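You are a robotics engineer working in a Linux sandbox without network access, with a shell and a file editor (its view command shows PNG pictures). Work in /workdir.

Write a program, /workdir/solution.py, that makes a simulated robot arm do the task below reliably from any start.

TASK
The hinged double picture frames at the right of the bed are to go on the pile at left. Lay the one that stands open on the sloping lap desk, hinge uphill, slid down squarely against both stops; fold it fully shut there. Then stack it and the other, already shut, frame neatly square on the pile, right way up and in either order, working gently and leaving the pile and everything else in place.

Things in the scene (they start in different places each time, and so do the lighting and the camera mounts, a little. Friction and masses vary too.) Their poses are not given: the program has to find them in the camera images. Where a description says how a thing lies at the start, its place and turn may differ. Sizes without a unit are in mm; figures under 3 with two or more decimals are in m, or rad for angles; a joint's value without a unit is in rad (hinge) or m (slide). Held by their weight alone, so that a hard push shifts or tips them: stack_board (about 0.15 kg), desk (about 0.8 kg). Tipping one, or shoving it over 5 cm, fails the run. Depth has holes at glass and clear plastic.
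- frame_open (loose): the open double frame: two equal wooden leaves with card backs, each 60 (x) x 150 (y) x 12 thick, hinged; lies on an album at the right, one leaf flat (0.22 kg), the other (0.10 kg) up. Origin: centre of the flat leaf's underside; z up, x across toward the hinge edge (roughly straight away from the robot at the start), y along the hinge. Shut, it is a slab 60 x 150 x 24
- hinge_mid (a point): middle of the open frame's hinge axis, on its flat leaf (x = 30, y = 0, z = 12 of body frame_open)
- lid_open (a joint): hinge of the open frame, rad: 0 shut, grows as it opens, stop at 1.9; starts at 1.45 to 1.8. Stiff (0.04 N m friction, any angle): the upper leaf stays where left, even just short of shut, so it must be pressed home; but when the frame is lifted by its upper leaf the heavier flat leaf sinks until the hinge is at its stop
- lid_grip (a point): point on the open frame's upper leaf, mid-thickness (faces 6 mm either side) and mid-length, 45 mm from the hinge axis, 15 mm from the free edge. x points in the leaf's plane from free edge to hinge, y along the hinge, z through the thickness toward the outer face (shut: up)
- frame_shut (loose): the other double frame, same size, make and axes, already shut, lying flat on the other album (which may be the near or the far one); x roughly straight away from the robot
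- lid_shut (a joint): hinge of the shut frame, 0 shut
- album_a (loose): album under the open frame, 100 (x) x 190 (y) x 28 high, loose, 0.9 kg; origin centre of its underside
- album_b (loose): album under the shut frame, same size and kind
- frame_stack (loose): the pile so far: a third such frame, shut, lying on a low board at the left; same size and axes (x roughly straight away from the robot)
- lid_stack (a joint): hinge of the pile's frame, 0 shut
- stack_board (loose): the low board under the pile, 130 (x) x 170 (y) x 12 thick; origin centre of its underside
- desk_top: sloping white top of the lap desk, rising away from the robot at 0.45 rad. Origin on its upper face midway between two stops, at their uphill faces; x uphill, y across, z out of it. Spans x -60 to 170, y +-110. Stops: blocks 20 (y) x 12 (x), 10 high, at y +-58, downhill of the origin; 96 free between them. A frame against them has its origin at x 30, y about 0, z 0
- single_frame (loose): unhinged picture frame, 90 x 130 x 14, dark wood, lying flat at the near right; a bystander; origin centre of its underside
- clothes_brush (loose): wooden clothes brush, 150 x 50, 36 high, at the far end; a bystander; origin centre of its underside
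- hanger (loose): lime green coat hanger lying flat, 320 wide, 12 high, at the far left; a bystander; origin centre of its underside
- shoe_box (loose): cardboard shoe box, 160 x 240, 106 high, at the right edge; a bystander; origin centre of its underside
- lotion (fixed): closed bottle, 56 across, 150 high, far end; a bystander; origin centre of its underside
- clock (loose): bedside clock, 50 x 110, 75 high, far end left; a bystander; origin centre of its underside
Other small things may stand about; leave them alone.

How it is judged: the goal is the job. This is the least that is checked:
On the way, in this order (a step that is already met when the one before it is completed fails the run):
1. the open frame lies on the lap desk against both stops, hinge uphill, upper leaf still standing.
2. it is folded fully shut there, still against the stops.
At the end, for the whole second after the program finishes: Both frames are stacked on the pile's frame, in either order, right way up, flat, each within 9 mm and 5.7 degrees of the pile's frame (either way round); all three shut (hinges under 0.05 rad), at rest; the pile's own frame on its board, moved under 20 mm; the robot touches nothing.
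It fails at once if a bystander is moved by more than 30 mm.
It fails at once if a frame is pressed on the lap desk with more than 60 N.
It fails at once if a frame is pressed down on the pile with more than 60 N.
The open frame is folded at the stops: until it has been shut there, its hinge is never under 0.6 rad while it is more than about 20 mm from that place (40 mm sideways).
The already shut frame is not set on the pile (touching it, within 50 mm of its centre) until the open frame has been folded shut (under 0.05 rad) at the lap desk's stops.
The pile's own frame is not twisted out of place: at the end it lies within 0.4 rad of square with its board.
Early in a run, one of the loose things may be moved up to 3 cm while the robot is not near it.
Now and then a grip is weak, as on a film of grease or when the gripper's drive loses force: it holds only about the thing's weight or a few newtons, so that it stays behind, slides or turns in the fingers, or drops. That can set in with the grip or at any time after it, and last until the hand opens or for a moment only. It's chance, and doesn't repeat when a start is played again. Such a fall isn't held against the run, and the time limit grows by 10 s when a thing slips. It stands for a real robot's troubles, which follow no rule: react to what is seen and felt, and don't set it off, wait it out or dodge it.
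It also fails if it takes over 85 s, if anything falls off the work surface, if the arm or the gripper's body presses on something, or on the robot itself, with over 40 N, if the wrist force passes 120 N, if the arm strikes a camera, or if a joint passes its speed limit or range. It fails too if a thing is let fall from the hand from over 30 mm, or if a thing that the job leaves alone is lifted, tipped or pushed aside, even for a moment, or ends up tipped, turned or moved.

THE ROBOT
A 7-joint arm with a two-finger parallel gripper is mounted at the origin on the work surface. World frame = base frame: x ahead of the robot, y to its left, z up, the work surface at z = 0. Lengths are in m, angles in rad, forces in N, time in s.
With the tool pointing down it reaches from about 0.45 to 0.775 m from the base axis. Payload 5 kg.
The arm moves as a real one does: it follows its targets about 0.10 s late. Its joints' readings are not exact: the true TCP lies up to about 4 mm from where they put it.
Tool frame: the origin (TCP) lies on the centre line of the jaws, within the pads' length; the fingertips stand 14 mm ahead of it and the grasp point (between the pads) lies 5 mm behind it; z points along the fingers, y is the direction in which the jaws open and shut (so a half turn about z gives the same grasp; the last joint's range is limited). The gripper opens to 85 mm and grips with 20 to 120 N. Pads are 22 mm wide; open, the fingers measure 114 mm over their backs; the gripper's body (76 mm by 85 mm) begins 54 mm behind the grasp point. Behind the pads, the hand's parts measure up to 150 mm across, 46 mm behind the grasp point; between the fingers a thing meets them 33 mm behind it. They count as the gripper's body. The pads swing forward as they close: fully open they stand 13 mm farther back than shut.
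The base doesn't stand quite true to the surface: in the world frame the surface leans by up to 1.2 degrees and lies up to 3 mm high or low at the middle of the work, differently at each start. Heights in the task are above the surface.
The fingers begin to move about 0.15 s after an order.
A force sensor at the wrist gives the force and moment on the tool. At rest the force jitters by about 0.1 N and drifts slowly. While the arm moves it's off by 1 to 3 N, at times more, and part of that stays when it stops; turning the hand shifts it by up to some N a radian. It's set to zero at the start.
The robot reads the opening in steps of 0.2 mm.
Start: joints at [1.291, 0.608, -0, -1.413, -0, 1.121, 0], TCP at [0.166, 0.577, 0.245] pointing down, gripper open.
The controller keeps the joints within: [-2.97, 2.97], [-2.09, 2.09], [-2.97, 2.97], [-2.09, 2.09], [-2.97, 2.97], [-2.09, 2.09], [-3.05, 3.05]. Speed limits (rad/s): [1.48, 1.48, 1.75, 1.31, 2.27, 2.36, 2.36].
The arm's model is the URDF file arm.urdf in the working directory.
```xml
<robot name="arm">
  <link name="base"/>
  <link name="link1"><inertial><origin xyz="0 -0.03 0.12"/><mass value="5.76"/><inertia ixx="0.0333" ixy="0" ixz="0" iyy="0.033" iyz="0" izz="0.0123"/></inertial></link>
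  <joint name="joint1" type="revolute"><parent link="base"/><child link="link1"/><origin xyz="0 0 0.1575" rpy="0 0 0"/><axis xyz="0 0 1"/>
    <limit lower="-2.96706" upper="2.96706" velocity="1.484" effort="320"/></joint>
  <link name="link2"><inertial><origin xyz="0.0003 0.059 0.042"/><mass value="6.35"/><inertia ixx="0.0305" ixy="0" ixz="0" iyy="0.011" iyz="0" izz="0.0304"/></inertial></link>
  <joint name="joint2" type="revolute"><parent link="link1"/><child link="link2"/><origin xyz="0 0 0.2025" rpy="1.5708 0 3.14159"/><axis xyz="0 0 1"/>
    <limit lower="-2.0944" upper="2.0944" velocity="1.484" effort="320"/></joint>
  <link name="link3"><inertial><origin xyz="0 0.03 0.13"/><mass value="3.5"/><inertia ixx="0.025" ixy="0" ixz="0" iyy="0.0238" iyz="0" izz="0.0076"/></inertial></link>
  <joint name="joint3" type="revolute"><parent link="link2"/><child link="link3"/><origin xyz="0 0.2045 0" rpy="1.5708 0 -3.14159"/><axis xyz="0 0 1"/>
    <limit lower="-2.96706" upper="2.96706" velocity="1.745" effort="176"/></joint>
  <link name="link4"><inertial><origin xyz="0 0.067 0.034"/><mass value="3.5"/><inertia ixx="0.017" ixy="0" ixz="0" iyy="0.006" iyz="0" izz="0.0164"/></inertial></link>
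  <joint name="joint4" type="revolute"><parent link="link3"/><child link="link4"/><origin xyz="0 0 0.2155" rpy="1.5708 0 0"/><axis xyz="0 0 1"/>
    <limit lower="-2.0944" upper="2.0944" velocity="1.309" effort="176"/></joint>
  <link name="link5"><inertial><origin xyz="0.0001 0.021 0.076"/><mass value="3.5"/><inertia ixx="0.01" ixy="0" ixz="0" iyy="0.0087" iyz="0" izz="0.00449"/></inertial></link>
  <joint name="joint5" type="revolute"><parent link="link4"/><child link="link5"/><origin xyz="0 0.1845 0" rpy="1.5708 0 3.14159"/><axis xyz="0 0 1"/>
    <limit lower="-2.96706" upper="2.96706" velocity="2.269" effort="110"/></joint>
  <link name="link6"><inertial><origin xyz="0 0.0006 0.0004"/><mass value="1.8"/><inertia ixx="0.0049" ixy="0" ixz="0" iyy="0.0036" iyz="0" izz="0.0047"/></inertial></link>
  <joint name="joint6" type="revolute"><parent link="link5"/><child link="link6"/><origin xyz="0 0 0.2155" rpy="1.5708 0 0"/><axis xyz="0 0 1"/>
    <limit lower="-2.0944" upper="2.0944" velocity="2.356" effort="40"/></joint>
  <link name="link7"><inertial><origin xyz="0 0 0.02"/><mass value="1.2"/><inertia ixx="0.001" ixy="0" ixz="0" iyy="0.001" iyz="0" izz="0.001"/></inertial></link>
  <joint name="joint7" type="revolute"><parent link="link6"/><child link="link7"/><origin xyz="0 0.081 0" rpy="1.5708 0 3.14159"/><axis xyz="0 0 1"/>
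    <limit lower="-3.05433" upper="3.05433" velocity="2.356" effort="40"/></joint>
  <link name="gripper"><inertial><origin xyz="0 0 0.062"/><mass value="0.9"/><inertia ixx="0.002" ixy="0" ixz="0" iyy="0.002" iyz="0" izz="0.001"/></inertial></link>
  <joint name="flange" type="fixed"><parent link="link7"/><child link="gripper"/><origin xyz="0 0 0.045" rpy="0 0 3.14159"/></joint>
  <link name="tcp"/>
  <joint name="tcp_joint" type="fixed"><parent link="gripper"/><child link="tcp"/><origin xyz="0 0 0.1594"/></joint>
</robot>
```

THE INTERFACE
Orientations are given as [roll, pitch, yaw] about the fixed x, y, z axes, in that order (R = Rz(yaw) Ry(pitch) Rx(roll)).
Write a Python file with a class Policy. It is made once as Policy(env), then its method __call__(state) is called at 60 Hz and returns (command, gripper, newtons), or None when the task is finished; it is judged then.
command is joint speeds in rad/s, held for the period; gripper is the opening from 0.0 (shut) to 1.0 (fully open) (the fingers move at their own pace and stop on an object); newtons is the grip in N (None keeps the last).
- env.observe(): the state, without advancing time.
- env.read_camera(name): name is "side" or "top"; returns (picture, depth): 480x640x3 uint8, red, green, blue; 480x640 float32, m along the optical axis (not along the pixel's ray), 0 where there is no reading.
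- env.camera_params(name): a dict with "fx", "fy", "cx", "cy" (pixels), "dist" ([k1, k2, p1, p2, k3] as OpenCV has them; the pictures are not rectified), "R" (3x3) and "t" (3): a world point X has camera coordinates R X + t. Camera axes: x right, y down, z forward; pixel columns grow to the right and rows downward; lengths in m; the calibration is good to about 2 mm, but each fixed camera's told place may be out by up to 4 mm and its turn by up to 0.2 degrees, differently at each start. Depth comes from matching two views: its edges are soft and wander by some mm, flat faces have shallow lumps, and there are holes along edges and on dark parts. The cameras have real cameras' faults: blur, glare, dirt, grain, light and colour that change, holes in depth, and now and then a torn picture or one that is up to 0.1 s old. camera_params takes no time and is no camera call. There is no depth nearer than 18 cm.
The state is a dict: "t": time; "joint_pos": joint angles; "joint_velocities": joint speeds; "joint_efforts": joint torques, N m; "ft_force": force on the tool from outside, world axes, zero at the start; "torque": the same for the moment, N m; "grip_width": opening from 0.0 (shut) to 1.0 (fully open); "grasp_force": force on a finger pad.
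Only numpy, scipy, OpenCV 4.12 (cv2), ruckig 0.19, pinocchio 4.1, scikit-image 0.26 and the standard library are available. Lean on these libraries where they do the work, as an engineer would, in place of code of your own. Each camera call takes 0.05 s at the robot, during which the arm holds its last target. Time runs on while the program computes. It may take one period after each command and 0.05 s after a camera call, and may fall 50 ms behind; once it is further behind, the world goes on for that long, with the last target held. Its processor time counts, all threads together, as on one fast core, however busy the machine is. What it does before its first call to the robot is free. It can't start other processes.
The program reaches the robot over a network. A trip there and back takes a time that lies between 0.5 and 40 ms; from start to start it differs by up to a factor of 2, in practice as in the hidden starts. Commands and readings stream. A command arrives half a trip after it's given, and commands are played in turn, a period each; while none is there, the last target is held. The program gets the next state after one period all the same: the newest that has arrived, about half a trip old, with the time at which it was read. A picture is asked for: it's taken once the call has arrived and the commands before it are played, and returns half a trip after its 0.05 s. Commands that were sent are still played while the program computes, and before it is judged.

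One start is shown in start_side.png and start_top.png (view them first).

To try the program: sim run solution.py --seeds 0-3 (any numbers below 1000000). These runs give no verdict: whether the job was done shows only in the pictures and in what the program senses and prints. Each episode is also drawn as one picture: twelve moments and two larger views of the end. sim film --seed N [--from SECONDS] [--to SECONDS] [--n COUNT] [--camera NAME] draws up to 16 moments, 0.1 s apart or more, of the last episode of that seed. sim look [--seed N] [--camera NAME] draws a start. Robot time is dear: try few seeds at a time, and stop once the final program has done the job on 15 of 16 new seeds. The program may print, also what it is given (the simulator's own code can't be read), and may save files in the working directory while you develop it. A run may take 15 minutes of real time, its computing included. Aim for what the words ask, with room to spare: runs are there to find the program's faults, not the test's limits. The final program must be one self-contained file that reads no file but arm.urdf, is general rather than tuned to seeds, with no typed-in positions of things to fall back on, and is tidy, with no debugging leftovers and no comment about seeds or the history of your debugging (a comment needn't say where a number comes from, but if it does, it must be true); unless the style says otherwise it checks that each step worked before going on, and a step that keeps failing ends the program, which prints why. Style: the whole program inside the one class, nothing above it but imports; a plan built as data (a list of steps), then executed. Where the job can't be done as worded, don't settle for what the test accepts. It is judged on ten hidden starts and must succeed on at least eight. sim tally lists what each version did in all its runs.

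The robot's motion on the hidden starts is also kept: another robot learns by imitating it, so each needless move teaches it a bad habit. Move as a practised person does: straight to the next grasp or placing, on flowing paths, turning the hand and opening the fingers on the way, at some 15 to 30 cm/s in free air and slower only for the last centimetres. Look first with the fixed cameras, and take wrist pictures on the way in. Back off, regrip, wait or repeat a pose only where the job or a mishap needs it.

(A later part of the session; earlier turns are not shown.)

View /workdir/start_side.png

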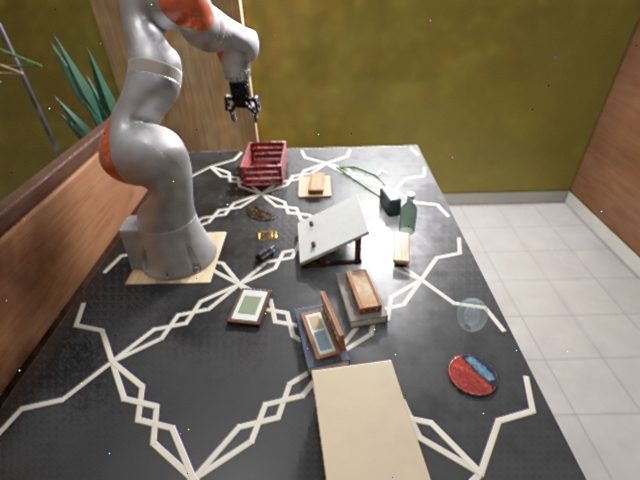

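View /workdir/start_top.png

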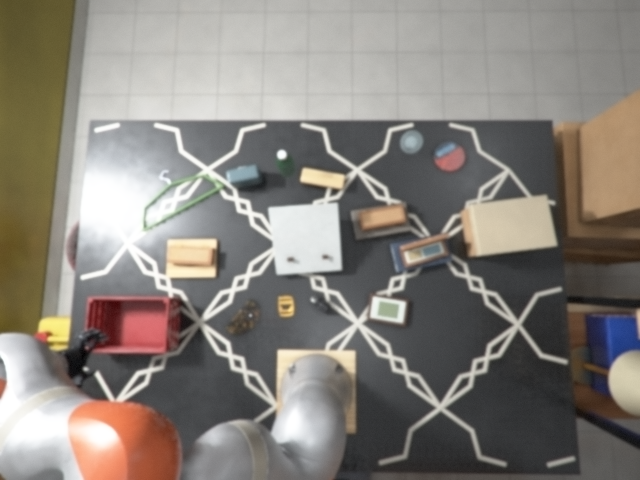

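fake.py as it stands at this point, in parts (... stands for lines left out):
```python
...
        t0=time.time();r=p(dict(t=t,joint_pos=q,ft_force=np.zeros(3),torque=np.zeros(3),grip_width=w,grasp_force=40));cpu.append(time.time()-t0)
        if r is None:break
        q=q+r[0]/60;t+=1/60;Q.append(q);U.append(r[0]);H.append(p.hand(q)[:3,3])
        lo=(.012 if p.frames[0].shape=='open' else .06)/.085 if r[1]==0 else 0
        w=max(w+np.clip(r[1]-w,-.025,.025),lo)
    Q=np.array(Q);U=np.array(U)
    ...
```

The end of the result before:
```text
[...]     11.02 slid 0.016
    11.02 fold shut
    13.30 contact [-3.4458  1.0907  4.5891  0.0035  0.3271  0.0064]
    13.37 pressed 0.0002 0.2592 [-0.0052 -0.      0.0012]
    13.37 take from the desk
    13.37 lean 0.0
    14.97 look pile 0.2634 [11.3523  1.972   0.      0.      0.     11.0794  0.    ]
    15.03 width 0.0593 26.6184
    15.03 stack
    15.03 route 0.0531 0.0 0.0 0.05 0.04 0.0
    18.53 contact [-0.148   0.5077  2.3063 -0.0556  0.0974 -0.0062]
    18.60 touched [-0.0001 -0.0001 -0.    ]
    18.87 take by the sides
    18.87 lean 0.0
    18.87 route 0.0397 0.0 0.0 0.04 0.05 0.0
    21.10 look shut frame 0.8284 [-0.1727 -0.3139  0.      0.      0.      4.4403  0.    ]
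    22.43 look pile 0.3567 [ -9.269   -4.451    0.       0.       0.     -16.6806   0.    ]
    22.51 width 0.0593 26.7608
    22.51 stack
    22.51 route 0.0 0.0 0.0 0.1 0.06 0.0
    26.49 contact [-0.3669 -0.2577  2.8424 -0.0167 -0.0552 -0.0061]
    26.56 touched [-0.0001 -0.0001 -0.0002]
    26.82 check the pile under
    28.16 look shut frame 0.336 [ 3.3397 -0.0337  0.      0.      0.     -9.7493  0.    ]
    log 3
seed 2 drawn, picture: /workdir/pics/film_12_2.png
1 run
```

```bash
cd /workdir; python3 pv.py 2 3 4 5 7 8 9; cp t.png s.png; python3 pv.py 3 0 2 3 4 5 7 8 9
```

View /workdir/s.png

View /workdir/t.png

View /workdir/pics/film_12_2.png

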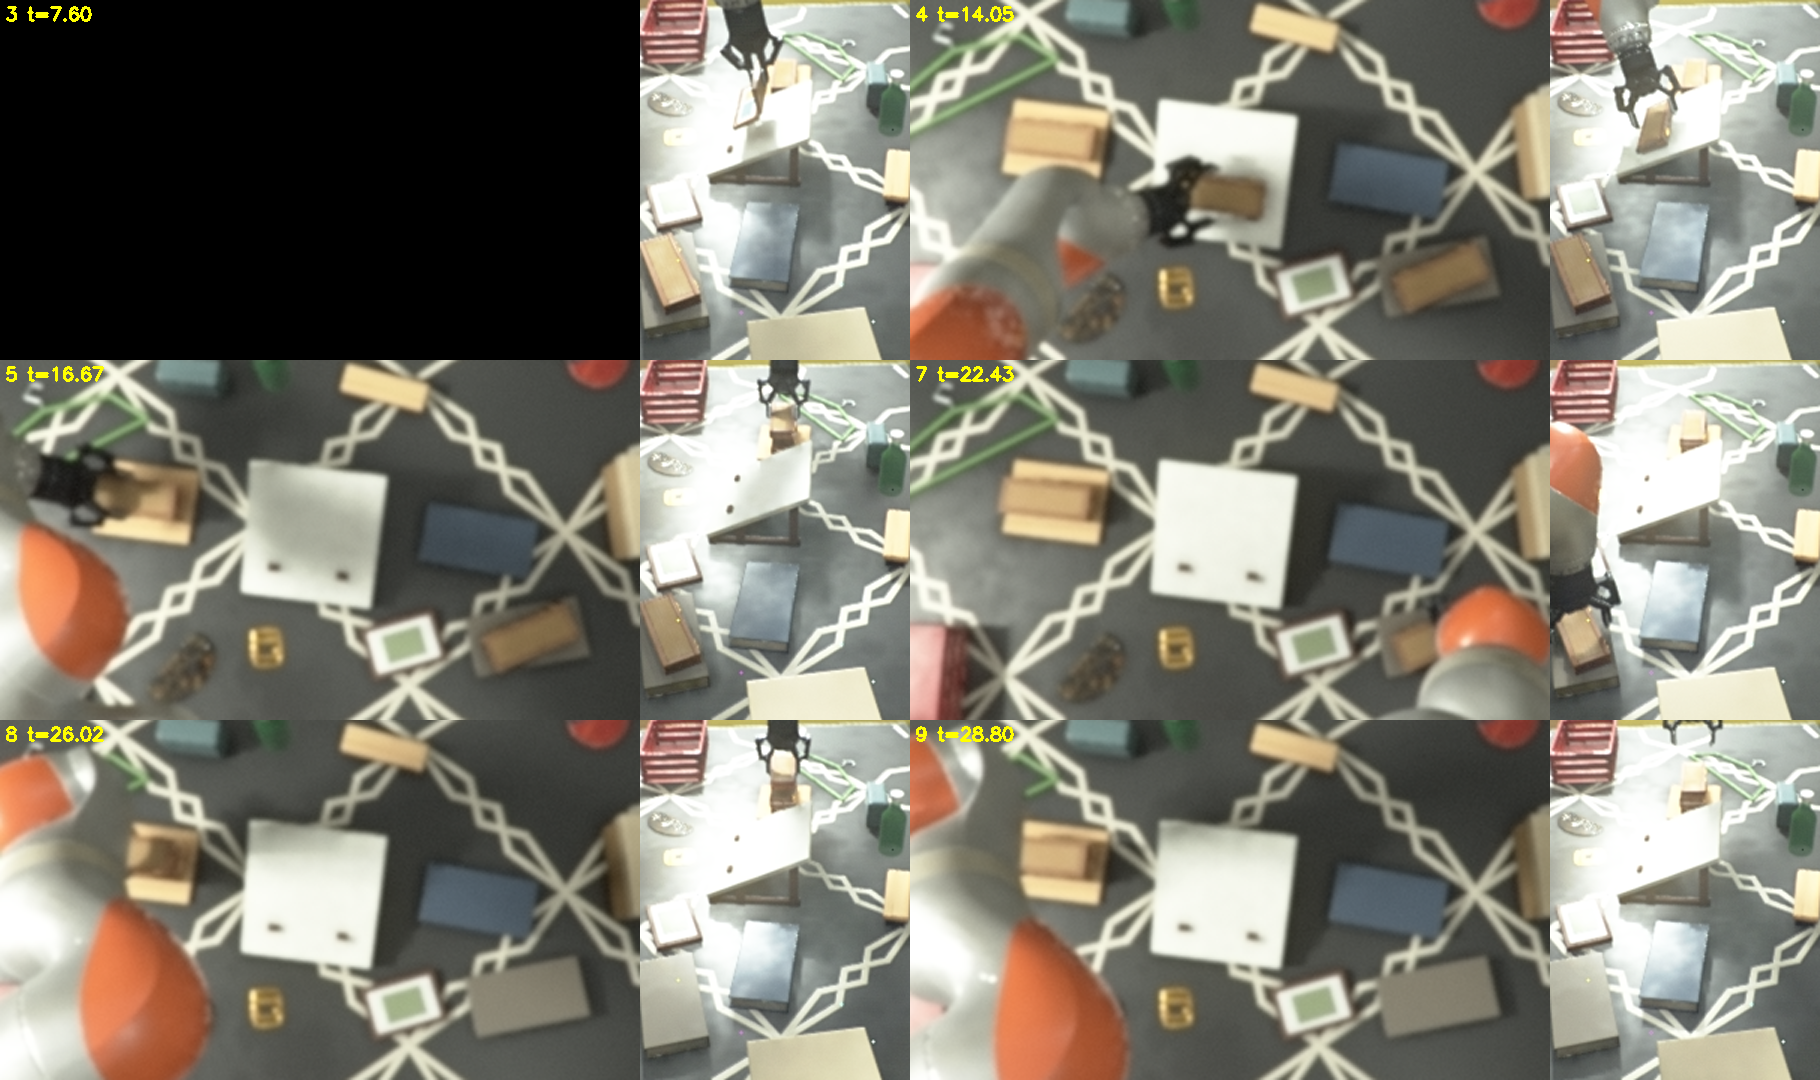

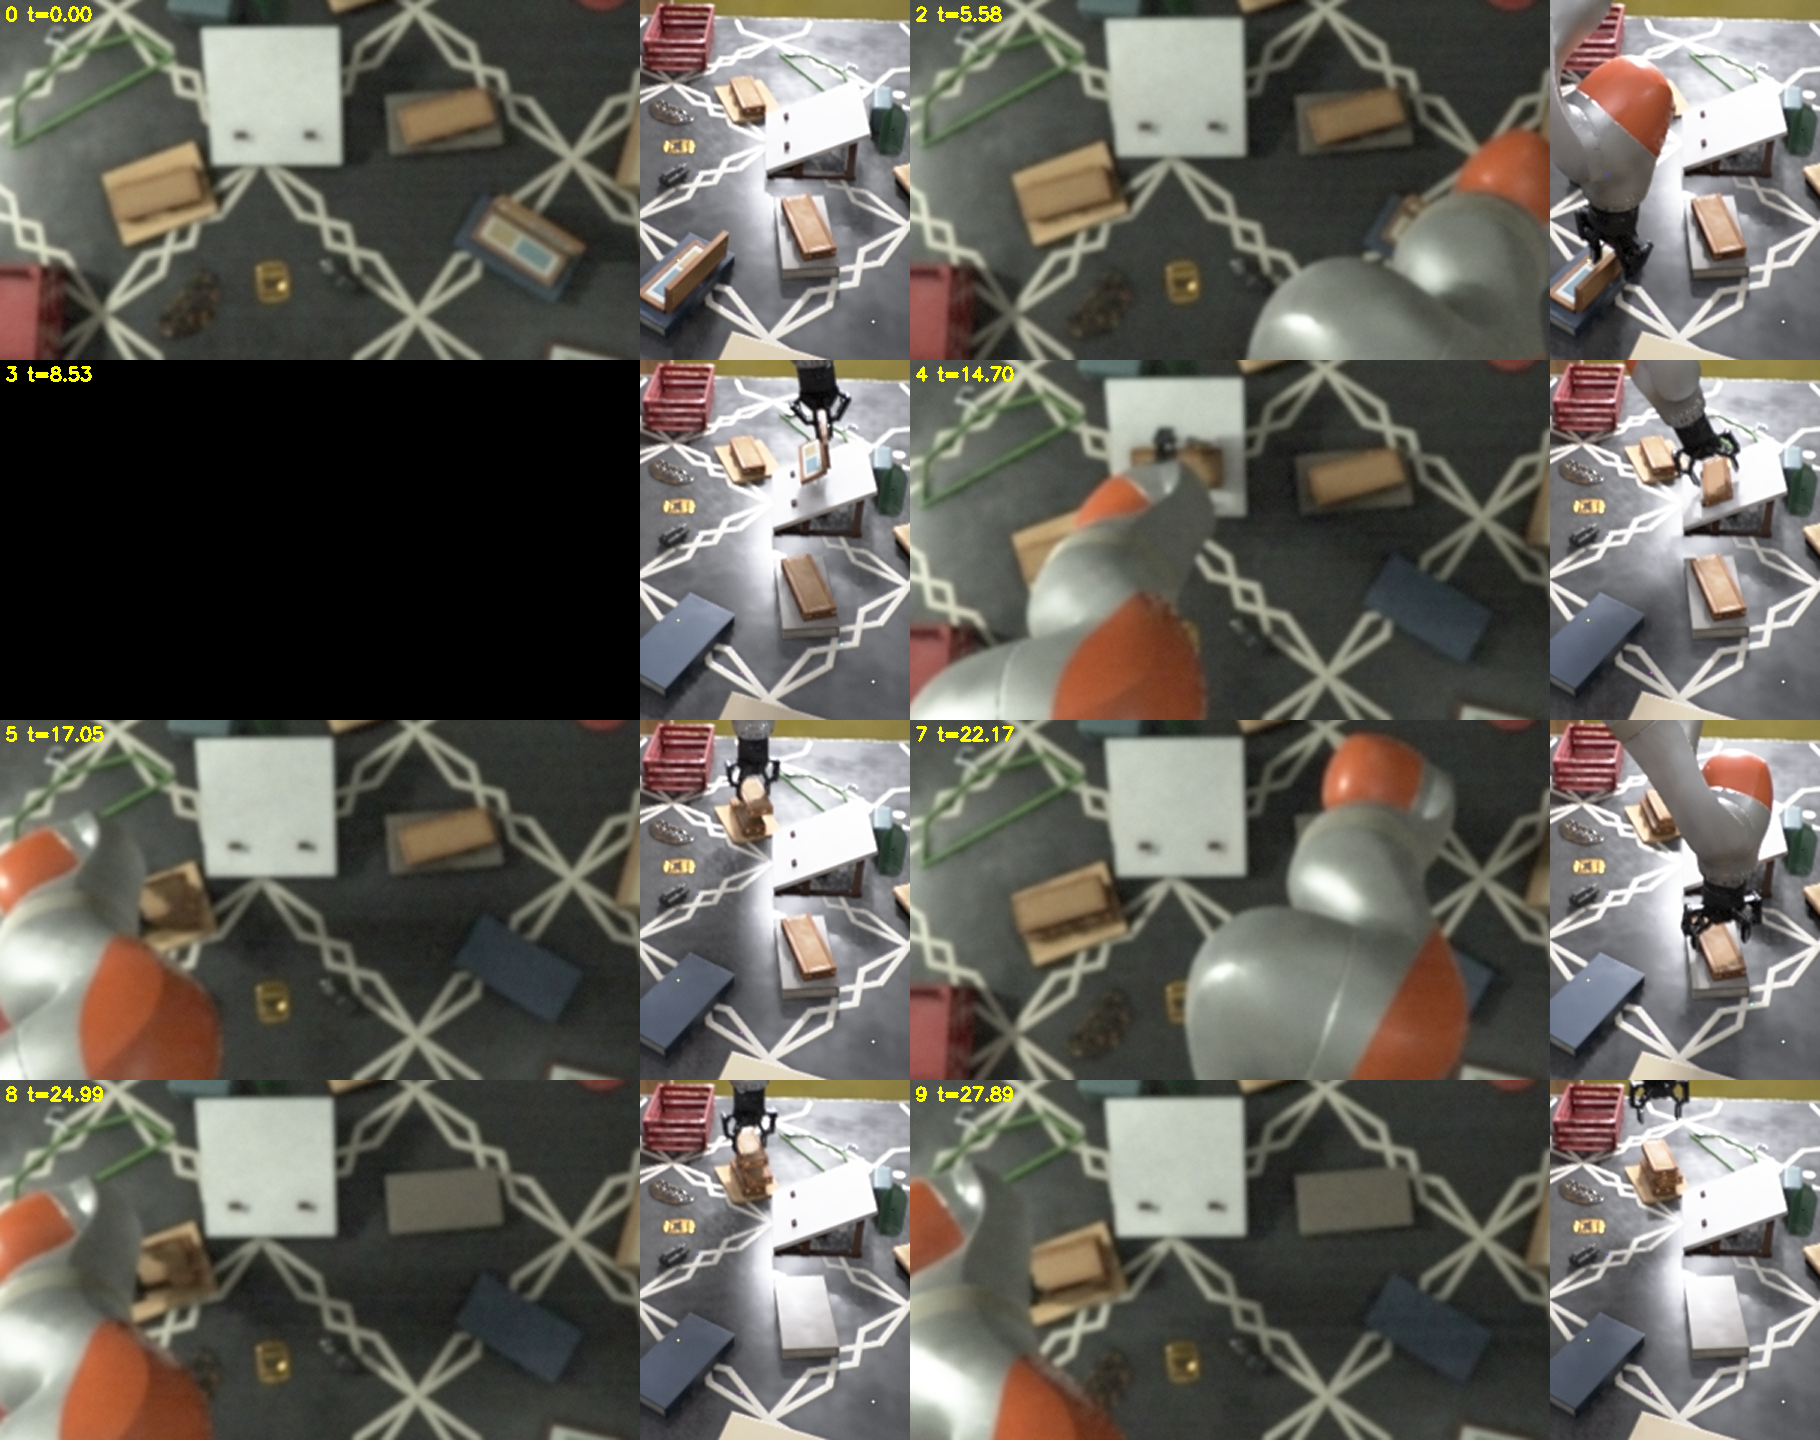

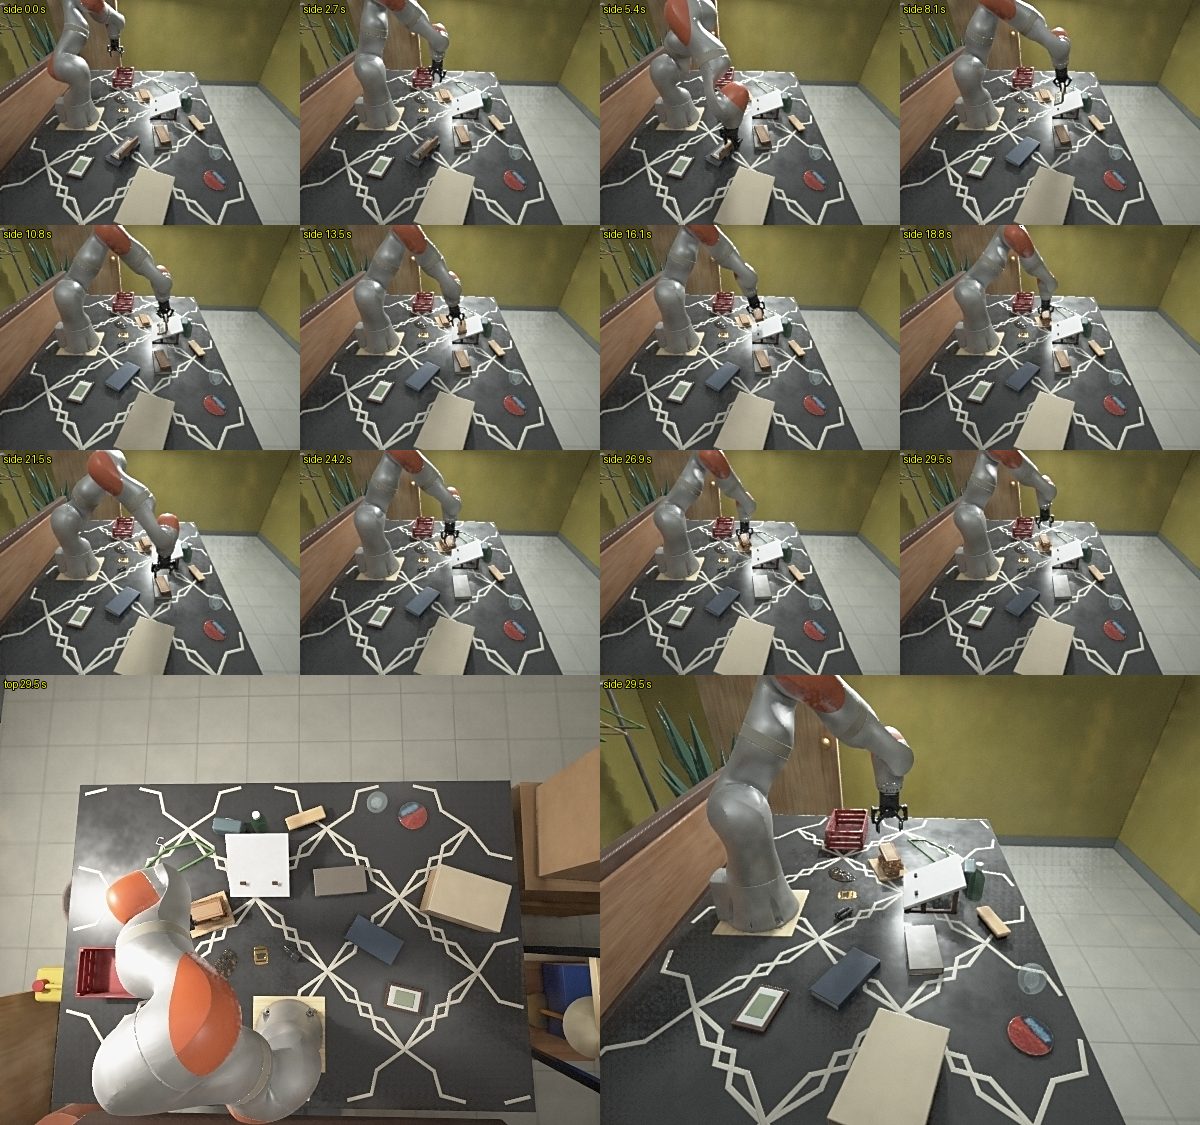

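```bash
cd /workdir; cat > torn.py <<'E'
import pickle,numpy as np,cv2
out=[]
for k in range(8):
    d=pickle.load(open(f'data/g{k}.pkl','rb'))
    for c in('top','side'):
        a=np.array([cv2.blur(x[0],(3,3)) for x in d[c]]).astype(float);m=np.median(a,0)
        e=np.abs(a-m).mean((2,3));D=np.array([x[1] for x in d[c]]);ed=(np.abs(D-np.median(D,0))>.02).mean(2)
        print(k,c,e.max(1).round(1),ed.max(1).round(2))
        for i in range(4):
            if e[i].max()>3*np.median(e[i])+1: out.append(d[c][i][0][...,::-1])
if out: cv2.imwrite('t.png',np.hstack(out[:3]))
E
python3 torn.py
cat > gate.py <<'E'
import sys,numpy as np,cv2
from lg import *
def views(p,pic): return [type('V',(),dict(camera=p.cameras[n],colour=c,depth=dd)) for n,c,dd in pic[1]]
for k in sys.argv[1:]:
    d,p=load(k);V0=views(p,d['pics'][0]);p.base=np.eye(4);p.level(V0);ref={v.camera.name:v.depth for v in V0}
    for t,a in d['notes'][:4]:
        sh=p.shapes['desk' if a[0]=='desk' else 'open' if a[0]=='open frame' else 'shut'];row=[]
        for pic in d['pics'][1:]:
            for v in views(p,pic):
                u,w,_=p.project(v.camera,p.placed(a[1][None],sh.corners,sh.corner_on_lid)[0])
                m=cv2.fillConvexPoly(np.zeros((480,640),np.uint8),cv2.convexHull(np.int32(np.round(np.c_[u,w]))),1)
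                r=ref[v.camera.name];g=np.uint8((v.depth-r>.008)&(r>0))&m
                row.append('%.0f%s:%d/%d'%(pic[0],v.camera.name[0],g.sum(),cv2.erode(g,np.ones((2,2),np.uint8)).sum()))
        print(k,a[0],*row)
E
python3 gate.py 1 2 3
```

```text
0 top [0.3 0.3 0.3 0.3] [0.19 0.19 0.21 0.2 ]
0 side [4.5 0.2 0.2 1.9] [0.15 0.15 0.18 0.14]
1 top [0.4 0.4 0.4 0.4] [0.19 0.21 0.18 0.22]
1 side [3.3 4.3 2.7 2.8] [0.13 0.13 0.12 0.13]
2 top [3.7 2.5 2.6 3.3] [0.22 0.2  0.23 0.22]
2 side [0.4 0.3 3.9 0.5] [0.15 0.15 0.15 0.13]
3 top [0.7 1.  0.9 0.7] [0.19 0.2  0.18 0.19]
3 side [1.  0.8 0.6 1.1] [0.12 0.11 0.1  0.12]
4 top [4.5 1.6 1.6 4.6] [0.2  0.16 0.15 0.16]
4 side [3.8 3.7 4.6 4.3] [0.12 0.14 0.13 0.13]
5 top [0.4 0.4 0.4 0.4] [0.32 0.31 0.3  0.34]
5 side [1.3 1.4 1.5 1.3] [0.12 0.14 0.15 0.18]
6 top [3.  3.1 5.2 3.3] [0.19 0.14 0.16 0.18]
6 side [3.8 5.9 8.9 6.1] [0.15 0.13 0.15 0.15]
7 top [0.8 0.3 0.4 0.8] [0.16 0.18 0.17 0.15]
7 side [3.8 1.2 1.1 2.6] [0.14 0.13 0.15 0.16]
1 desk 4s:120/42 5t:419/256 5s:18/2 8s:126/61 14t:393/251 14s:159/78
1 pile 4s:0/0 5t:22/0 5s:0/0 8s:1/0 14t:6/0 14s:5/0
1 open frame 4s:110/27 5t:0/0 5s:101/32 8s:1298/1154 14t:1128/925 14s:1315/1166
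1 shut frame 4s:38/4 5t:0/0 5s:26/6 8s:20/1 14t:23/2 14s:20/3
2 desk 4s:113/45 5t:425/259 5s:22/4 8s:158/75 14t:366/228 14s:142/61 17t:402/244 17s:154/66 21s:130/59 22t:406/242 22s:143/53 26t:428/275 26s:143/49 29t:439/276 29s:133/58
2 pile 4s:0/0 5t:6/0 5s:0/0 8s:26/0 14t:6/0 14s:25/3 17t:0/0 17s:5/0 21s:2/0 22t:0/0 22s:6/0 26t:0/0 26s:1/0 29t:1/0 29s:0/0
2 open frame 4s:145/57 5t:0/0 5s:27/2 8s:1331/1200 14t:1063/870 14s:1323/1188 17t:1024/819 17s:1299/1148 21s:1327/1184 22t:1075/875 22s:1326/1192 26t:1082/893 26s:1321/1175 29t:1080/893 29s:1310/1181
2 shut frame 4s:10/0 5t:2/0 5s:17/1 8s:12/0 14t:24/2 14s:6/0 17t:30/7 17s:9/0 21s:14/0 22t:0/0 22s:0/0 26t:917/834 26s:1281/1186 29t:922/840 29s:1281/1185
3 desk 4s:2019/1647 6t:1755/1009 6s:2206/1764 9s:1916/1537 15t:789/431 15s:1435/1004 17t:1706/992 17s:2229/1844 21s:1471/1162 22t:1814/1061 22s:418/296 25t:1540/889 25s:2218/1807 28t:1861/1083 28s:2315/1930
3 pile 4s:0/0 6t:7/0 6s:0/0 9s:29/4 15t:6/0 15s:12/0 17t:5/0 17s:2/0 21s:2/0 22t:0/0 22s:0/0 25t:0/0 25s:2/0 28t:2/0 28s:3/0
3 open frame 4s:105/25 6t:7/0 6s:27/2 9s:1465/1321 15t:1208/1028 15s:1473/1325 17t:1144/921 17s:1466/1323 21s:1466/1322 22t:231/185 22s:1458/1315 25t:1155/937 25s:1469/1320 28t:1164/965 28s:1461/1319
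3 shut frame 4s:26/0 6t:11/0 6s:46/10 9s:46/6 15t:21/2 15s:44/8 17t:20/0 17s:61/13 21s:29/1 22t:0/0 22s:5/0 25t:807/730 25s:1043/959 28t:807/731 28s:1028/945
```

```bash
cd /workdir; python3 - <<'E'
s=open('solution.py').read()
def rep(a,b):
    global s
    assert a in s,a
    s=s.replace(a,b)
def cut(a,b,new):
    global s
    i=s.index(a);j=s.index(b,i);s=s[:i]+new+s[j:]
rep("from collections import deque","from collections import Counter, deque")
rep("from scipy.spatial.transform","from scipy.spatial import cKDTree\nfrom scipy.spatial.transform")
rep('''        """A step did not work."""
''','''        """A step did not work. Names the frame to look for, if that is not the step's own."""

        def __init__(self, why, frame=None):
            super().__init__(why)
            self.frame = frame
''')
rep("""        self.wrenches = deque(maxlen=30)
""","""        self.wrenches = deque([np.zeros(6)] * 14, maxlen=14)
""")
rep("""        self.opening = self.STROKE
        self.script""","""        self.opening = self.STROKE
        self.desk = self.pile = self.scenery = None
        self.frames, self.stacked = [], []
        self.aim = 0.0
        self.plan = [Bag(name='survey the bed', action=self.survey, frame=None)]
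        self.script""")
cut("    def make_plan","    # ---------------------------------------------------------------- geometry",'''    def make_plan(self):
        """The steps that are left, given how the frames lie."""
        plan = []
        for frame in self.frames:
            steps = []
            if frame.ajar:
                steps += [('press the leaf home', self.press_home)]
            if frame.shape == 'open':
                steps += [('take by the upper leaf', self.take_by_leaf),
                          ('lay against the stops', self.lay_on_desk),
                          ('fold shut', self.fold),
                          ('take from the desk', self.take_from_desk),
                          ('set on the pile', self.stack)]
            elif frame not in self.stacked:
                steps += [('take by the sides', self.take_by_sides),
                          ('set on the pile', self.stack)]
            plan += [Bag(name=f'{frame.name}: {name}', action=action, frame=frame) for name, action in steps]
        return plan + [Bag(name='inspect the pile', action=self.inspect, frame=self.frames[-1])]

    def run(self):
        """Execute the plan. A mishap replaces it by a fresh look at the scene, from which it is made anew."""
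        failures = Counter()
        while self.plan:
            step = self.plan.pop(0)
            self.note(step.name)
            try:
                yield from step.action(step.frame)
            except self.Mishap as mishap:
                failures[step.name] += 1
                print(f'{self.state["t"]:.1f} s, {step.name}: {mishap}')
                yield from self.brake()
                if failures[step.name] >= self.TRIES:
                    print(f'Giving up: "{step.name}" failed {self.TRIES} times.')
                    return
                frame = mishap.frame or step.frame
                self.plan = [Bag(name=f'{frame.name}: find again', action=self.recover, frame=frame) if frame else step]

    def note(self, *a):
        pass

    # ---------------------------------------------------------------- the steps

    def survey(self, _):
        """Find the desk, the pile at its left and the two frames at its right."""
        views = self.pictures()
        self.level(views)
        points = self.cloud(views[0], 2)

        def find(name, shape, points, height, pose):
            """height: of a surface of the thing; pose: its pose relative to a spot on that surface, in x and y."""
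            guesses = self.guesses(points[np.abs(points[:, 2] - height) < 0.005], pose, np.arange(-0.75, 0.8, 0.15))
            spread = self.spread(shape) + [0, 0, 0.004 * (shape == 'desk'), 0, 0, 0, 0]
            pose, score = yield from self.search(shape, guesses, spread, views if shape == 'open' else views[:1], 6)
            if score < 0.45:
                raise self.Mishap(f'the {name} is not to be seen')
            thing = Bag(name=name, shape=shape, shifts={}, depths={}, ajar=False)
            yield from self.refine(thing, pose, self.spread(shape), views)
            self.note(name, thing.pose, score, thing.shifts)
            return thing

        self.desk = yield from find('desk', 'desk', points, 0.09, [-0.06, 0, 0.06, 0, -self.SLOPE, 0, 0])
        aside = points[:, 1] - self.desk.pose[self.Y]
        left, right = points[aside > 0.12], points[aside < -0.12]
        self.pile = yield from find('pile', 'pile', left, self.BOARD + self.SLAB, [0, 0, self.BOARD, 0, 0, 0, 0])
        self.frames = [
            (yield from find('open frame', 'open', right, self.ALBUM + self.LEAF, [0, 0, self.ALBUM, 0, 0, 0, 1.62])),
            (yield from find('shut frame', 'shut', right, self.ALBUM + self.SLAB, [0, 0, self.ALBUM, 0, 0, 0, 0]))]
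        for frame in self.frames:
            own = (np.abs(self.local(frame.pose, points)[:, :2]) < [0.075, 0.09]).all(1)
            points[own, 2] = np.minimum(points[own, 2], self.ALBUM)
        self.scenery = points[points[:, 2] > 0.02]
        self.plan = self.make_plan()

    def take_by_leaf(self, frame):
        """Straddle the upper leaf, looking on the way in whether the frame is still where it was."""
        self.opening = 0.052
        self.approach(frame, self.leaf_grip, self.desk_place(0.0), 0.06)
        yield from self.travel(until=0.19)
        if (yield from self.follow(frame, self.pictures('side'))):
            yield from self.brake()
            self.approach(frame, self.leaf_grip, self.desk_place(0.0), 0.06)
        yield from self.travel()
        yield from self.grasp(frame, self.LEAF, self.look_ahead)

    def look_ahead(self, views):
        for thing in [self.desk, self.pile] + self.frames[1:]:
            yield from self.follow(thing, views)

    def lay_on_desk(self, frame):
        """Land uphill of the stops and slide down to them.

        The hanging leaf's free edge lands first and gives way softly, which tells just where the slope is."""
        run_in, early = 0.012, self.WIDTH * self.GIVE
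        frame.pose[self.HINGE] = self.HINGE_STOP
        goal = self.lid(self.desk_place(run_in)) @ frame.grip
        uphill, across, normal = self.turn(self.desk.pose).T
        above, near, below = (self.shift(*normal * z) @ goal for z in (0.025, early + 0.006, -0.006))
        self.glide(self.route(above, frame) + self.line(above, near, 0.05) + self.line(near, below, self.SLOW))
        yield from self.travel(until=0.024)
        touched = yield from self.feel('the desk', normal / 5.0, across / 0.14)
        self.note('touched', (touched - goal)[:3, 3] @ normal)
        if (touched - goal)[:3, 3] @ normal > early + 0.008:
            yield from self.halt()
            raise self.Mishap('the frame met the desk too early')
        laid = self.shift(*normal * (0.0008 - early)) @ touched
        flat, near, past = (self.shift(*uphill * -x) @ laid for x in (0.002, run_in - 0.005, run_in + 0.011))
        self.glide(self.line(self.hand(self.target), flat, self.SLOW) + self.line(flat, near, self.SLOW)
                   + self.line(near, past, 1.5 * self.CREEP))
        yield from self.travel(until=run_in + 0.008)
        seated = yield from self.feel('the stops', uphill / 2.5)
        yield from self.halt()
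        self.note('slid', (seated - laid)[:3, 3] @ -uphill)
        self.held = None

    def fold(self, frame):
        """Open the fingers, sweep the leaf over with the uphill fingertip and press it home."""
        opening, lever = 0.046, 0.037
        start, place = self.hand(self.target), self.desk_place(0.0)
        seat = self.matrix(place)
        seat[:3, 3] += (start @ np.linalg.inv(frame.grip) - self.lid(place))[:3] @ [*self.HINGE_AT, 1]
        normal = seat[:3, 2]

        def pushing(hinge, tilt):
            """The hand, tilted uphill from the desk's normal, with an edge of that fingertip on the leaf's back."""
            outer_edge = self.PAD_THICKNESS * max(np.sin(tilt - hinge), 0)
            return (seat @ self.shift(*self.HINGE_AT) @ self.spin(y=hinge)
                    @ self.shift(-lever, 0, self.LEAF + outer_edge)
                    @ self.spin(y=tilt - hinge) @ self.shift(-opening / 2, 0, self.tip(opening)))

        tilts = np.arange(place[self.HINGE] - np.pi / 2, 0.8, 0.02)
        tilt = next((tilt for tilt in tilts if self.reach(pushing(0.0, tilt)) > self.NEAREST), tilts[-1])
        sweep = [pushing(*angles) for angles in np.linspace([place[self.HINGE], tilts[0]], [0.24, tilt], 24)]
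        shut = pushing(0.0, tilt)
        near, past = (self.shift(*normal * z) @ shut for z in (0.004, -0.007))
        yield from self.release(opening, frame.width + 0.002)
        self.glide(self.line(start, sweep[0], 0.06) + [(pose, 0.09) for pose in sweep[1:]]
                   + self.line(sweep[-1], near, 1.5 * self.SLOW) + self.line(near, past, self.CREEP))
        yield from self.travel(until=0.016)
        pressed = yield from self.feel('the shutting of the leaf', normal / 4.0)
        yield from self.halt()
        height = (pressed - shut)[:3, 3] @ normal
        self.note('pressed', height, tilt, seat[:3, 3] - place[:3])
        frame.shape, frame.shifts = 'shut', dict(self.desk.shifts)
        frame.pose = np.r_[seat[:3, 3] + height * normal, place[3:6], 0.0]
        if height > 0.007:
            raise self.Mishap('the leaf stopped short of shut')

    def take_from_desk(self, frame):
        """The hand is set a little uphill, so that closing it draws the frame off the stops, not into them."""
        uphill, _, normal = self.turn(frame.pose).T
        frame.pose[:3] += 0.003 * uphill
        frame.grip = self.choose_grip(self.side_grip, frame.pose, self.pile_place())
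        start, goal = self.hand(self.target), self.lid(frame.pose) @ frame.grip
        above = goal @ self.shift(z=self.SLAB / (goal[:3, 2] @ normal))
        self.glide(self.curve(start, normal * 0.03, above, goal[:3, 2] * 0.015, 1.5 * self.NEAR)
                   + self.line(above, goal, 0.7 * self.NEAR))
        yield from self.pause(0.05)
        self.opening = self.STROKE
        yield from self.travel()
        yield from self.grasp(frame, self.WIDTH, self.check_pile)

    def take_by_sides(self, frame):
        self.approach(frame, self.side_grip, self.pile_place(), 0.04)
        yield from self.pause(0.3)
        self.opening = self.STROKE
        yield from self.travel()
        yield from self.grasp(frame, self.WIDTH, self.check_pile)

    def stack(self, frame):
        """Lower the frame onto the pile until it is felt to rest there, and let go."""
        place = self.pile_place()
        goal = self.lid(place) @ self.shift(x=self.aim) @ frame.grip
        above, near, close, below = (self.shift(z=z) @ goal for z in (0.028, 0.011, 0.004, -0.012))
        self.glide(self.route(above, frame) + self.line(above, near, 0.06) + self.line(near, close, self.SLOW)
                   + self.line(close, below, self.CREEP))
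        yield from self.travel(until=0.028)
        touched = yield from self.feel('the pile', self.UP / 2.5)
        yield from self.halt()
        self.note('touched', (touched - goal)[:3, 3])
        if (touched - goal)[self.Z, 3] > 0.007:
            raise self.Mishap('the frame met the pile too early')
        yield from self.release(0.080, self.WIDTH + 0.008)
        frame.pose, frame.shifts = place, dict(self.pile.shifts)
        self.stacked.append(frame)
        if frame is not self.frames[-1]:
            yield from self.follow(self.frames[-1], self.pictures())

    def check_pile(self, views):
        """See that the pile has not been moved and that the frame last set on it lies square."""
        if not self.stacked:
            if self.uncovered(self.pile, views):
                raise self.Mishap('the pile has been moved')
            return
        frame = self.stacked[-1]
        score = yield from self.locate(frame, views)
        off = self.local(self.pile.pose, frame.pose[:3])
        self.note('stacked', score, off, frame.pose[self.YAW] - self.pile.pose[self.YAW])
        if score < 0.3:
            raise self.Mishap(f'the {frame.name} is not to be seen on the pile', frame)
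        self.aim = np.clip(self.aim - 0.8 * off[self.X], -0.007, 0.007)
        if not self.is_square(frame):
            raise self.Mishap(f'the {frame.name} lies askew on the pile', frame)

    def inspect(self, frame):
        yield from self.withdraw(0.15, 0.10)
        yield from self.check_pile(self.pictures())

    def recover(self, frame):
        """Put down whatever is still held, clear the view, find the frame and plan anew."""
        fallen = self.held and self.width() < self.held.width - 0.004
        if self.held and not fallen:
            self.held = None
            yield from self.press(self.UP, 0.25, 1.5 * self.CREEP)
        self.held = None
        yield from self.release(min(max(self.width() + 0.02, 0.05), self.STROKE), 0.045)
        yield from self.find_again(frame)
        frame.ajar = frame.shape == 'shut' and self.disturbed
        self.plan = self.make_plan()

    def press_home(self, frame):
        """A slip may have left the stiff leaf ajar: press on its middle with the fingers shut."""
        self.opening = 0.0
        top = self.matrix(frame.pose)[:3] @ [0, 0, self.SLAB, 1]
        normal = self.turn(self.support(frame.pose))[:, 2]
        above = self.shift(*top + 0.012 * normal + self.tip(0.0) * self.UP) @ self.spin(z=frame.pose[self.YAW])
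        self.glide(self.route(above, frame))
        yield from self.travel()
        yield from self.press(normal, 0.04, 1.5 * self.CREEP)
        frame.ajar = False
        if self.turn(frame.pose)[:, 2] @ normal < np.cos(0.01):
            yield from self.find_again(frame)
            self.plan = self.make_plan()

    # ---------------------------------------------------------------- parts of steps

    def desk_place(self, uphill):
        """The open frame on the desk, uphill of the stops, with its hinge a little short of fully open."""
        pose = self.desk.pose.copy()
        pose[:3] += self.turn(pose)[:, 0] * (self.WIDTH / 2 + uphill)
        pose[self.HINGE] = self.HINGE_STOP - self.GIVE
        return pose

    def pile_place(self):
        return self.pile.pose + np.r_[self.UP * self.SLAB * (len(self.stacked) + 1), np.zeros(4)]

    def is_square(self, frame):
        twist = frame.pose[self.YAW] - self.pile.pose[self.YAW]
        return np.hypot(*(frame.pose - self.pile.pose)[:2]) < 0.006 and abs(np.sin(twist)) < 0.06

    def leaf_grip(self, lean):
        """Across the upper leaf's thickness, from its free edge and deep down."""
        return (self.shift(*self.HINGE_AT) @ self.spin(y=-np.pi / 2) @ self.shift(self.LEAF / 2, 0, 0.024)
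                @ self.fingers(lean, self.LEAF))

    def side_grip(self, lean):
        """Across the shut frame's width, with the pads low enough to hold both leaves."""
        return self.shift(z=0.0045) @ self.fingers(lean, self.WIDTH)

    def choose_grip(self, grip, pose, place):
        """The grip with the least lean that is free and within reach both at a frame's pose and at its place.

        Held square to the slope, the hand would often put the wrist nearer the shoulder than the elbow allows.
        Leaning it about the jaw axis gains that distance and keeps the pads flat on the frame."""
        things = self.obstacles(self.frames)

        def possible(hand):
            x, y, z = ((things - hand[:3, 3]) @ hand[:3, :3]).T
            in_the_way = (np.abs(x) < 0.08) & (np.abs(y) < 0.044) & (z > 0.05)
            return self.NEAREST < self.reach(hand) < self.FARTHEST and in_the_way.sum() < 3

        for lean in sorted(np.arange(-45, 46) * 0.02, key=lambda lean: max(lean, -1.4 * lean)):
            if possible(self.lid(pose) @ grip(lean)) and possible(self.lid(place) @ grip(lean)):
                self.note('lean', lean)
                return grip(lean)
        raise self.Mishap('the frame is out of reach')

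    def approach(self, frame, grip, place, run_in):
        """Lay out the way to a grip on a frame, coming in along the fingers."""
        frame.grip = self.choose_grip(grip, frame.pose, place)
        goal = self.lid(frame.pose) @ frame.grip
        above = goal @ self.shift(z=run_in)
        self.glide(self.route(above, frame) + self.line(above, goal, self.NEAR))

    def grasp(self, frame, width, look):
        """Close the fingers on a frame, and use the time for a look at the scene."""
        self.opening = 0.0
        yield from self.pause(0.05)
        yield from look(self.pictures())
        widths = deque(maxlen=4)
        for _ in range(self.RATE):
            widths.append(self.width())
            if len(widths) == widths.maxlen and np.ptp(widths) < 0.0005 and self.width() < width + 0.005:
                break
            yield
        self.note('width', self.width(), self.state['grasp_force'])
        if abs(self.width() - width) > 0.005:
            raise self.Mishap(f'the fingers closed to {1000 * self.width():.0f} mm, not {1000 * width:.0f}')
        frame.width, self.held = self.width(), frame

    def release(self, opening, free_at):
        """Open the fingers, and wait until they are so wide that the hand is free to move."""
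        self.opening, self.held = opening, None
        for _ in range(2 * self.RATE):
            if self.width() > free_at:
                return
            yield
        raise self.Mishap('the fingers do not open')

    def press(self, normal, distance, speed):
        """Move against a surface until it pushes back firmly."""
        start = self.hand(self.target)
        self.glide(self.line(start, self.shift(*normal * -distance) @ start, speed))
        while self.wrenches[-1][:3] @ normal < 6.0:
            if not len(self.track):
                raise self.Mishap('nothing could be felt below the hand')
            yield
        yield from self.halt()

    def withdraw(self, swing, rise):
        """Go up and swing to the left, out of the top camera's way."""
        start = self.hand(self.target)
        goal = self.spin(z=swing) @ start
        goal[:3, 3] += self.UP * rise
        self.glide(self.route(goal, None, landing=False))
        yield from self.travel()
        yield from self.pause(0.1)

    def find_again(self, frame):
        """Clear the view and seek a frame, in any attitude, among what is new around the hand."""
        site = self.hand(self.target)[:3, 3]
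        azimuth = np.arctan2(site[1], site[0])
        if frame in self.stacked:
            self.stacked.remove(frame)
            site = frame.pose[:3]
        else:
            yield from self.withdraw(min(0.5, 1.4 - azimuth), max(0.22 - site[self.Z], 0.02))
        views = self.pictures()
        for thing in [self.desk] + [self.pile] * (not self.stacked):
            yield from self.follow(thing, views)
        points = self.cloud(views[0], 2)
        points = points[(np.hypot(*(points - site)[:, :2].T) < 0.35) & (points[:, 2] > 0.007)]
        points = points[cKDTree(self.scenery).query(points)[0] > 0.007]
        for other in [self.pile] + [other for other in self.frames if other is not frame]:
            points = points[(np.abs(self.local(other.pose, points) - self.UP * self.LEAF) > [0.04, 0.085, 0.02]).any(1)]
        is_open = frame.shape == 'open'
        guesses = self.guesses(points, [0, 0, 0, 0, 0, 0, 1.8 * is_open], np.arange(-1.6, 1.7, 0.2) + azimuth)
        guesses[:, self.Z] = points[cKDTree(points[:, :2]).query(guesses[:, :2])[1], 2] - (self.SLAB - self.LEAF * is_open)
        guesses = np.vstack([guesses, [self.support(guess) for guess in guesses]])
        spread = self.spread(frame.shape) * 1.5 + [0, 0, 0.005, 0.1, 0.15, 0, 0]
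        for _ in range(3):
            pose, score = yield from self.search(frame.shape, guesses, spread, views, 5)
            guesses = np.tile(pose, (12, 1))
        self.note('found', score, pose)
        if score < 0.45:
            raise self.Mishap('it is not to be seen, or it lies so that it cannot be taken')
        level = self.support(pose)
        if self.turn(pose)[:, 2] @ self.turn(level)[:, 2] > np.cos(0.08):
            pose = level
        frame.shifts = {}
        yield from self.refine(frame, pose, self.spread(frame.shape), views)
        self.note('refined', frame.pose)
        on_pile = abs(frame.pose - self.pile_place())[self.Z] < 0.006
        if on_pile and self.is_square(frame) and not is_open:
            self.stacked.append(frame)

    def support(self, pose):
        """A pose turned to lie flat on what is under it: the desk's slope, or else a level surface."""
        x, y, _ = self.local(self.desk.pose, pose[:3])
        on_desk = -0.060 < x < 0.170 and abs(y) < 0.110
        turn = self.turn(self.desk.pose * on_desk) @ self.spin(z=pose[self.YAW] - self.desk.pose[self.YAW] * on_desk)[:3, :3]
        return np.r_[pose[:3], pin.rpy.matrixToRpy(turn), pose[self.HINGE]]

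''')
rep("WIDTH, LENGTH, LEAF, BORDER = 0.060, 0.150, 0.012, 0.008","WIDTH, LENGTH, LEAF, SLAB, BORDER = 0.060, 0.150, 0.012, 0.024, 0.008")
rep("    RATE = 60\n","    UP = np.array([0.0, 0.0, 1.0])\n    RATE = 60\n")
rep("    HOVER = 0.025\n","")
cut("    def choose_grip(self, grip, pose, place):\n        \"\"\"The grip with the least lean that the arm","    # ---------------------------------------------------------------- paths","")
cut("    def route(self","        def lacking",'''    def obstacles(self, without):
        """Points on all that stands on the bed, except the given frames."""
        things = [self.desk, self.pile] + [frame for frame in self.frames if frame not in without]
        return np.vstack([self.scenery[::2]] + [self.placed(thing.pose[None], self.shapes[thing.shape].probes)[0]
                                                for thing in things])

    def route(self, goal, frame, landing=True):
        """The lowest arch from here to the goal that clears the base and all things but the given frame."""
        start, things = self.hand(self.target), self.obstacles([frame])
        if self.held:
            body = self.placed(frame.pose[None], self.shapes[frame.shape].corners)[0]
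            body = np.c_[body, np.ones(len(body))] @ np.linalg.inv(self.lid(frame.pose) @ frame.grip).T
        else:
            body = np.array([[x, y, -0.014, 1] for x in (-0.057, 0.057) for y in (-0.02, 0.02)])

''')
rep("""        lifted, over = self.shift(z=rise)""","""        if start[self.Z, 3] < 0.16:
            rise = max(rise, 0.01 if self.held else 0.04)
        lifted, over = self.shift(z=rise)""")
rep("for b in np.arange(0.04, 0.25, 0.01)])","for b in np.arange(0.04 * landing, 0.25, 0.01)])")
rep("up * leave + outward * bulge, over, up * arrive","self.UP * leave + outward * bulge, over, self.UP * arrive")
cut("    def wait_for","    def travel",'''    def watch(self):
        if self.held and self.width() < self.held.width - 0.004:
            raise self.Mishap('the frame slipped from the fingers')
        if np.linalg.norm(self.wrenches[-1][:3]) > max(np.linalg.norm(self.wrenches[0][:3]) + 10, 18):
            self.track, self.to_go = np.tile(self.state['joint_pos'], (4, 1)), np.zeros(4)
            raise self.Mishap('the hand met something on its way')

''')
cut("    def feel(self","            self.watch()\n            waited",'''    def feel(self, what, per_newton, per_moment=np.zeros(3)):
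        """Follow the track until a weighted step in force and moment reaches 1; returns the hand's pose then."""
        weights, waited = np.r_[per_newton, per_moment], 0
        while (self.wrenches[-1] - np.median(list(self.wrenches)[:7], axis=0)) @ weights < 1:
''')
rep("self.note('contact', self.wrenches[-1] - rest)","self.note('contact', self.wrenches[-1] - self.wrenches[0])")
# shapes
cut("    def placed(self","        if on_lid.any()",'''    def placed(self, poses, points):
        """Where a shape's points (m x 4: x, y, z, on the upper leaf) lie for each of n poses: n x m x 3."""
        local, on_lid = np.repeat(points[None, :, :3], len(poses), 0), points[:, 3] > 0
''')
rep("(points[on_lid] - self.HINGE_AT)","(points[on_lid, :3] - self.HINGE_AT)")
cut("        def shape(layers","        w, h, t, b",'''        def marked(fixed, on_lid):
            return np.array([[*point, 0] for point in fixed] + [[*point, 1] for point in on_lid])

        def shape(layers, solid, clear, lid_layers=(), lid_solid=(), lid_clear=()):
            return Bag(corners=marked(*(np.reshape(sum(part, []), (-1, 3)) for part in (layers, lid_layers))),
                       layer=np.array([i for i, layer in enumerate([*layers, *lid_layers]) for _ in layer]),
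                       probes=np.vstack([marked(solid, lid_solid), marked(clear, lid_clear)]),
                       solid=np.repeat([True, False], [len(solid) + len(lid_solid), len(clear) + len(lid_clear)]))

''')
rep("shape.probes, shape.probe_on_lid","shape.probes");rep("shape.corners, shape.corner_on_lid","shape.corners")
rep("""            'shut': shape(slab, back + support, rim(-w, w, h, 2 * t, 0.006)),
""","""            'shut': shape(slab, back, rim(-w, w, h, 2 * t, 0.006)),
            'pile': shape(slab, back + board, rim(-w, w, h, 2 * t, 0.006)),
""")
rep("support = grid(","board = grid(")
cut("    def has_moved","        poses = np.tile(np.array(pose, float)",'''    def uncovered(self, thing, views):
        """Whether a camera now sees past where a thing was; the arm, in hiding it, can only bring depth nearer."""
        corners = self.placed(thing.pose[None], self.shapes[thing.shape].corners)[0]
        for view in views:
            outline = cv2.convexHull(np.int32(np.round(self.project(view.camera, corners)[:2])).T.copy())
            before = thing.depths[view.camera.name]
            past = cv2.fillConvexPoly(np.zeros(before.shape, np.uint8), outline, 1)
            past[(view.depth < before + 0.008) | (before == 0)] = 0
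            if cv2.erode(past, np.ones((2, 2), np.uint8)).sum() > 20:
                return True
        return False

    def follow(self, thing, views):
        """Bring a thing's pose up to date if it has been moved; returns whether it has."""
        if not self.uncovered(thing, views):
            return False
        before = thing.pose
        score = yield from self.locate(thing, views)
        self.note('look', thing.name, score, (thing.pose - before) * 1000)
        if np.hypot(*(thing.pose - before)[:2]) < 0.004 and abs(thing.pose - before)[self.YAW] < 0.04:
            thing.pose = before
        return thing.pose is not before

    def locate(self, thing, views):
        """Seek a thing within a few centimetres of its pose and, if it is seen, fit it; returns the depth score."""
        offsets = np.linspace(-0.036, 0.036, 9)
        guesses = thing.pose + [[x, y, 0, 0, 0, 0, 0] for x in offsets for y in offsets]
        pose, score = yield from self.search(thing.shape, guesses, self.spread(thing.shape), views, 5)
        if score >= 0.3:
            yield from self.refine(thing, pose, self.spread(thing.shape), views)
        return score

    def guesses(self, points, pose, yaws):
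        """Copies of a pose at each of the yaws, moved to every spot in x and y where the points gather."""
        cells = np.round(points[:, :2] / 0.014).astype(int)
        _, first, counts = np.unique(cells @ [1000, 1], return_index=True, return_counts=True)
        spots = cells[first[counts >= 2]] * 0.014
        if not len(spots):
            raise self.Mishap('nothing of the kind is to be seen')
''')
rep('''        """Fit a painted model to the colour pictures, from a rough pose.

        Each camera may see the thing shifted a little in x and y; returns the pose and those shifts."""''','''        """Set a thing's pose by fitting its painted shape to the colour pictures, from a rough pose.

        Each camera may see it shifted a little in x and y; the thing keeps those shifts for later looks."""''')
cut("        pose = pose.copy()\n        pose[free] += change[:n]","    def cut_out",'''        thing.pose = pose.copy()
        thing.pose[free] += change[:n]
        for view, shift in zip(views, change[n:].reshape(-1, 2)):
            thing.shifts.setdefault(view.camera.name, shift)
            thing.depths[view.camera.name] = view.depth

''')
rep("""        frame.ajar = frame.shape == 'shut' and self.disturbed
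""","""        frame.ajar = frame.shape == 'shut' and (frame.ajar or slipped)
""")
rep("""        fallen = self.held and self.width() < self.held.width - 0.004
        if self.held and not fallen:
""","""        slipped = self.held is frame
        if self.held and self.width() > self.held.width - 0.004:
""")
open('solution.py','w').write(s)
s=open('fake.py').read()
cut("    def has_moved","V=len",'''    def follow(s,t,v):
        yield
        return False
    def check_pile(s,v):
        yield
    def feel(s,what,*a):
        g={'the desk':.0102,'the stops':.011,'the pile':.012}.get(what,.007)
        while len(s.track) and s.to_go[0]>g: yield
        return s.hand(s.target)
''')
rep("p.frames[0].shape=='open'","p.frames and p.frames[0].shape=='open'")
open('fake.py','w').write(s)
E
python3 fake.py
```

```text
0 25.7 qmax [1.291 0.96  0.221 2.075 0.099 1.125 2.225] v 0.51 acc [4.  2.4 3.9 2.9 1.1 4.7 2.4] cpu [0.015 0.015 0.019 0.023]
1 25.8 qmax [1.291 0.964 0.506 2.075 0.662 1.237 1.877] v 0.7 acc [6.6 2.6 4.4 3.  4.5 2.4 7.3] cpu [0.017 0.018 0.019 0.026]
2 25.3 qmax [1.291 0.89  0.186 2.032 0.157 1.133 2.17 ] v 0.42 acc [3.9 2.4 4.2 2.6 1.2 6.4 1.9] cpu [0.016 0.017 0.018 0.03 ]
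3 28.1 qmax [1.291 1.054 0.564 2.076 0.818 1.379 2.281] v 0.7 acc [6.3 2.8 3.7 3.4 4.1 3.8 7.3] cpu [0.014 0.014 0.018 0.03 ]
4 25.2 qmax [1.291 1.061 0.186 2.001 0.133 1.253 2.232] v 0.64 acc [3.9 2.3 2.8 3.7 0.9 6.3 3. ] cpu [0.011 0.011 0.013 0.024]
5 27.9 qmax [1.291 1.108 0.451 2.076 0.705 1.338 2.18 ] v 0.7 acc [6.4 2.7 4.  4.3 4.5 2.9 7.3] cpu [0.015 0.015 0.017 0.019]
6 28.2 qmax [1.291 1.022 0.76  2.076 0.629 1.169 2.319] v 0.7 acc [7.2 3.6 5.  2.5 4.  1.7 7.3] cpu [0.015 0.016 0.019 0.023]
7 27.5 qmax [1.291 1.215 0.477 2.075 0.797 1.564 2.736] v 0.7 acc [6.2 2.8 3.6 4.9 4.3 3.1 7.4] cpu [0.016 0.017 0.019 0.023]
```

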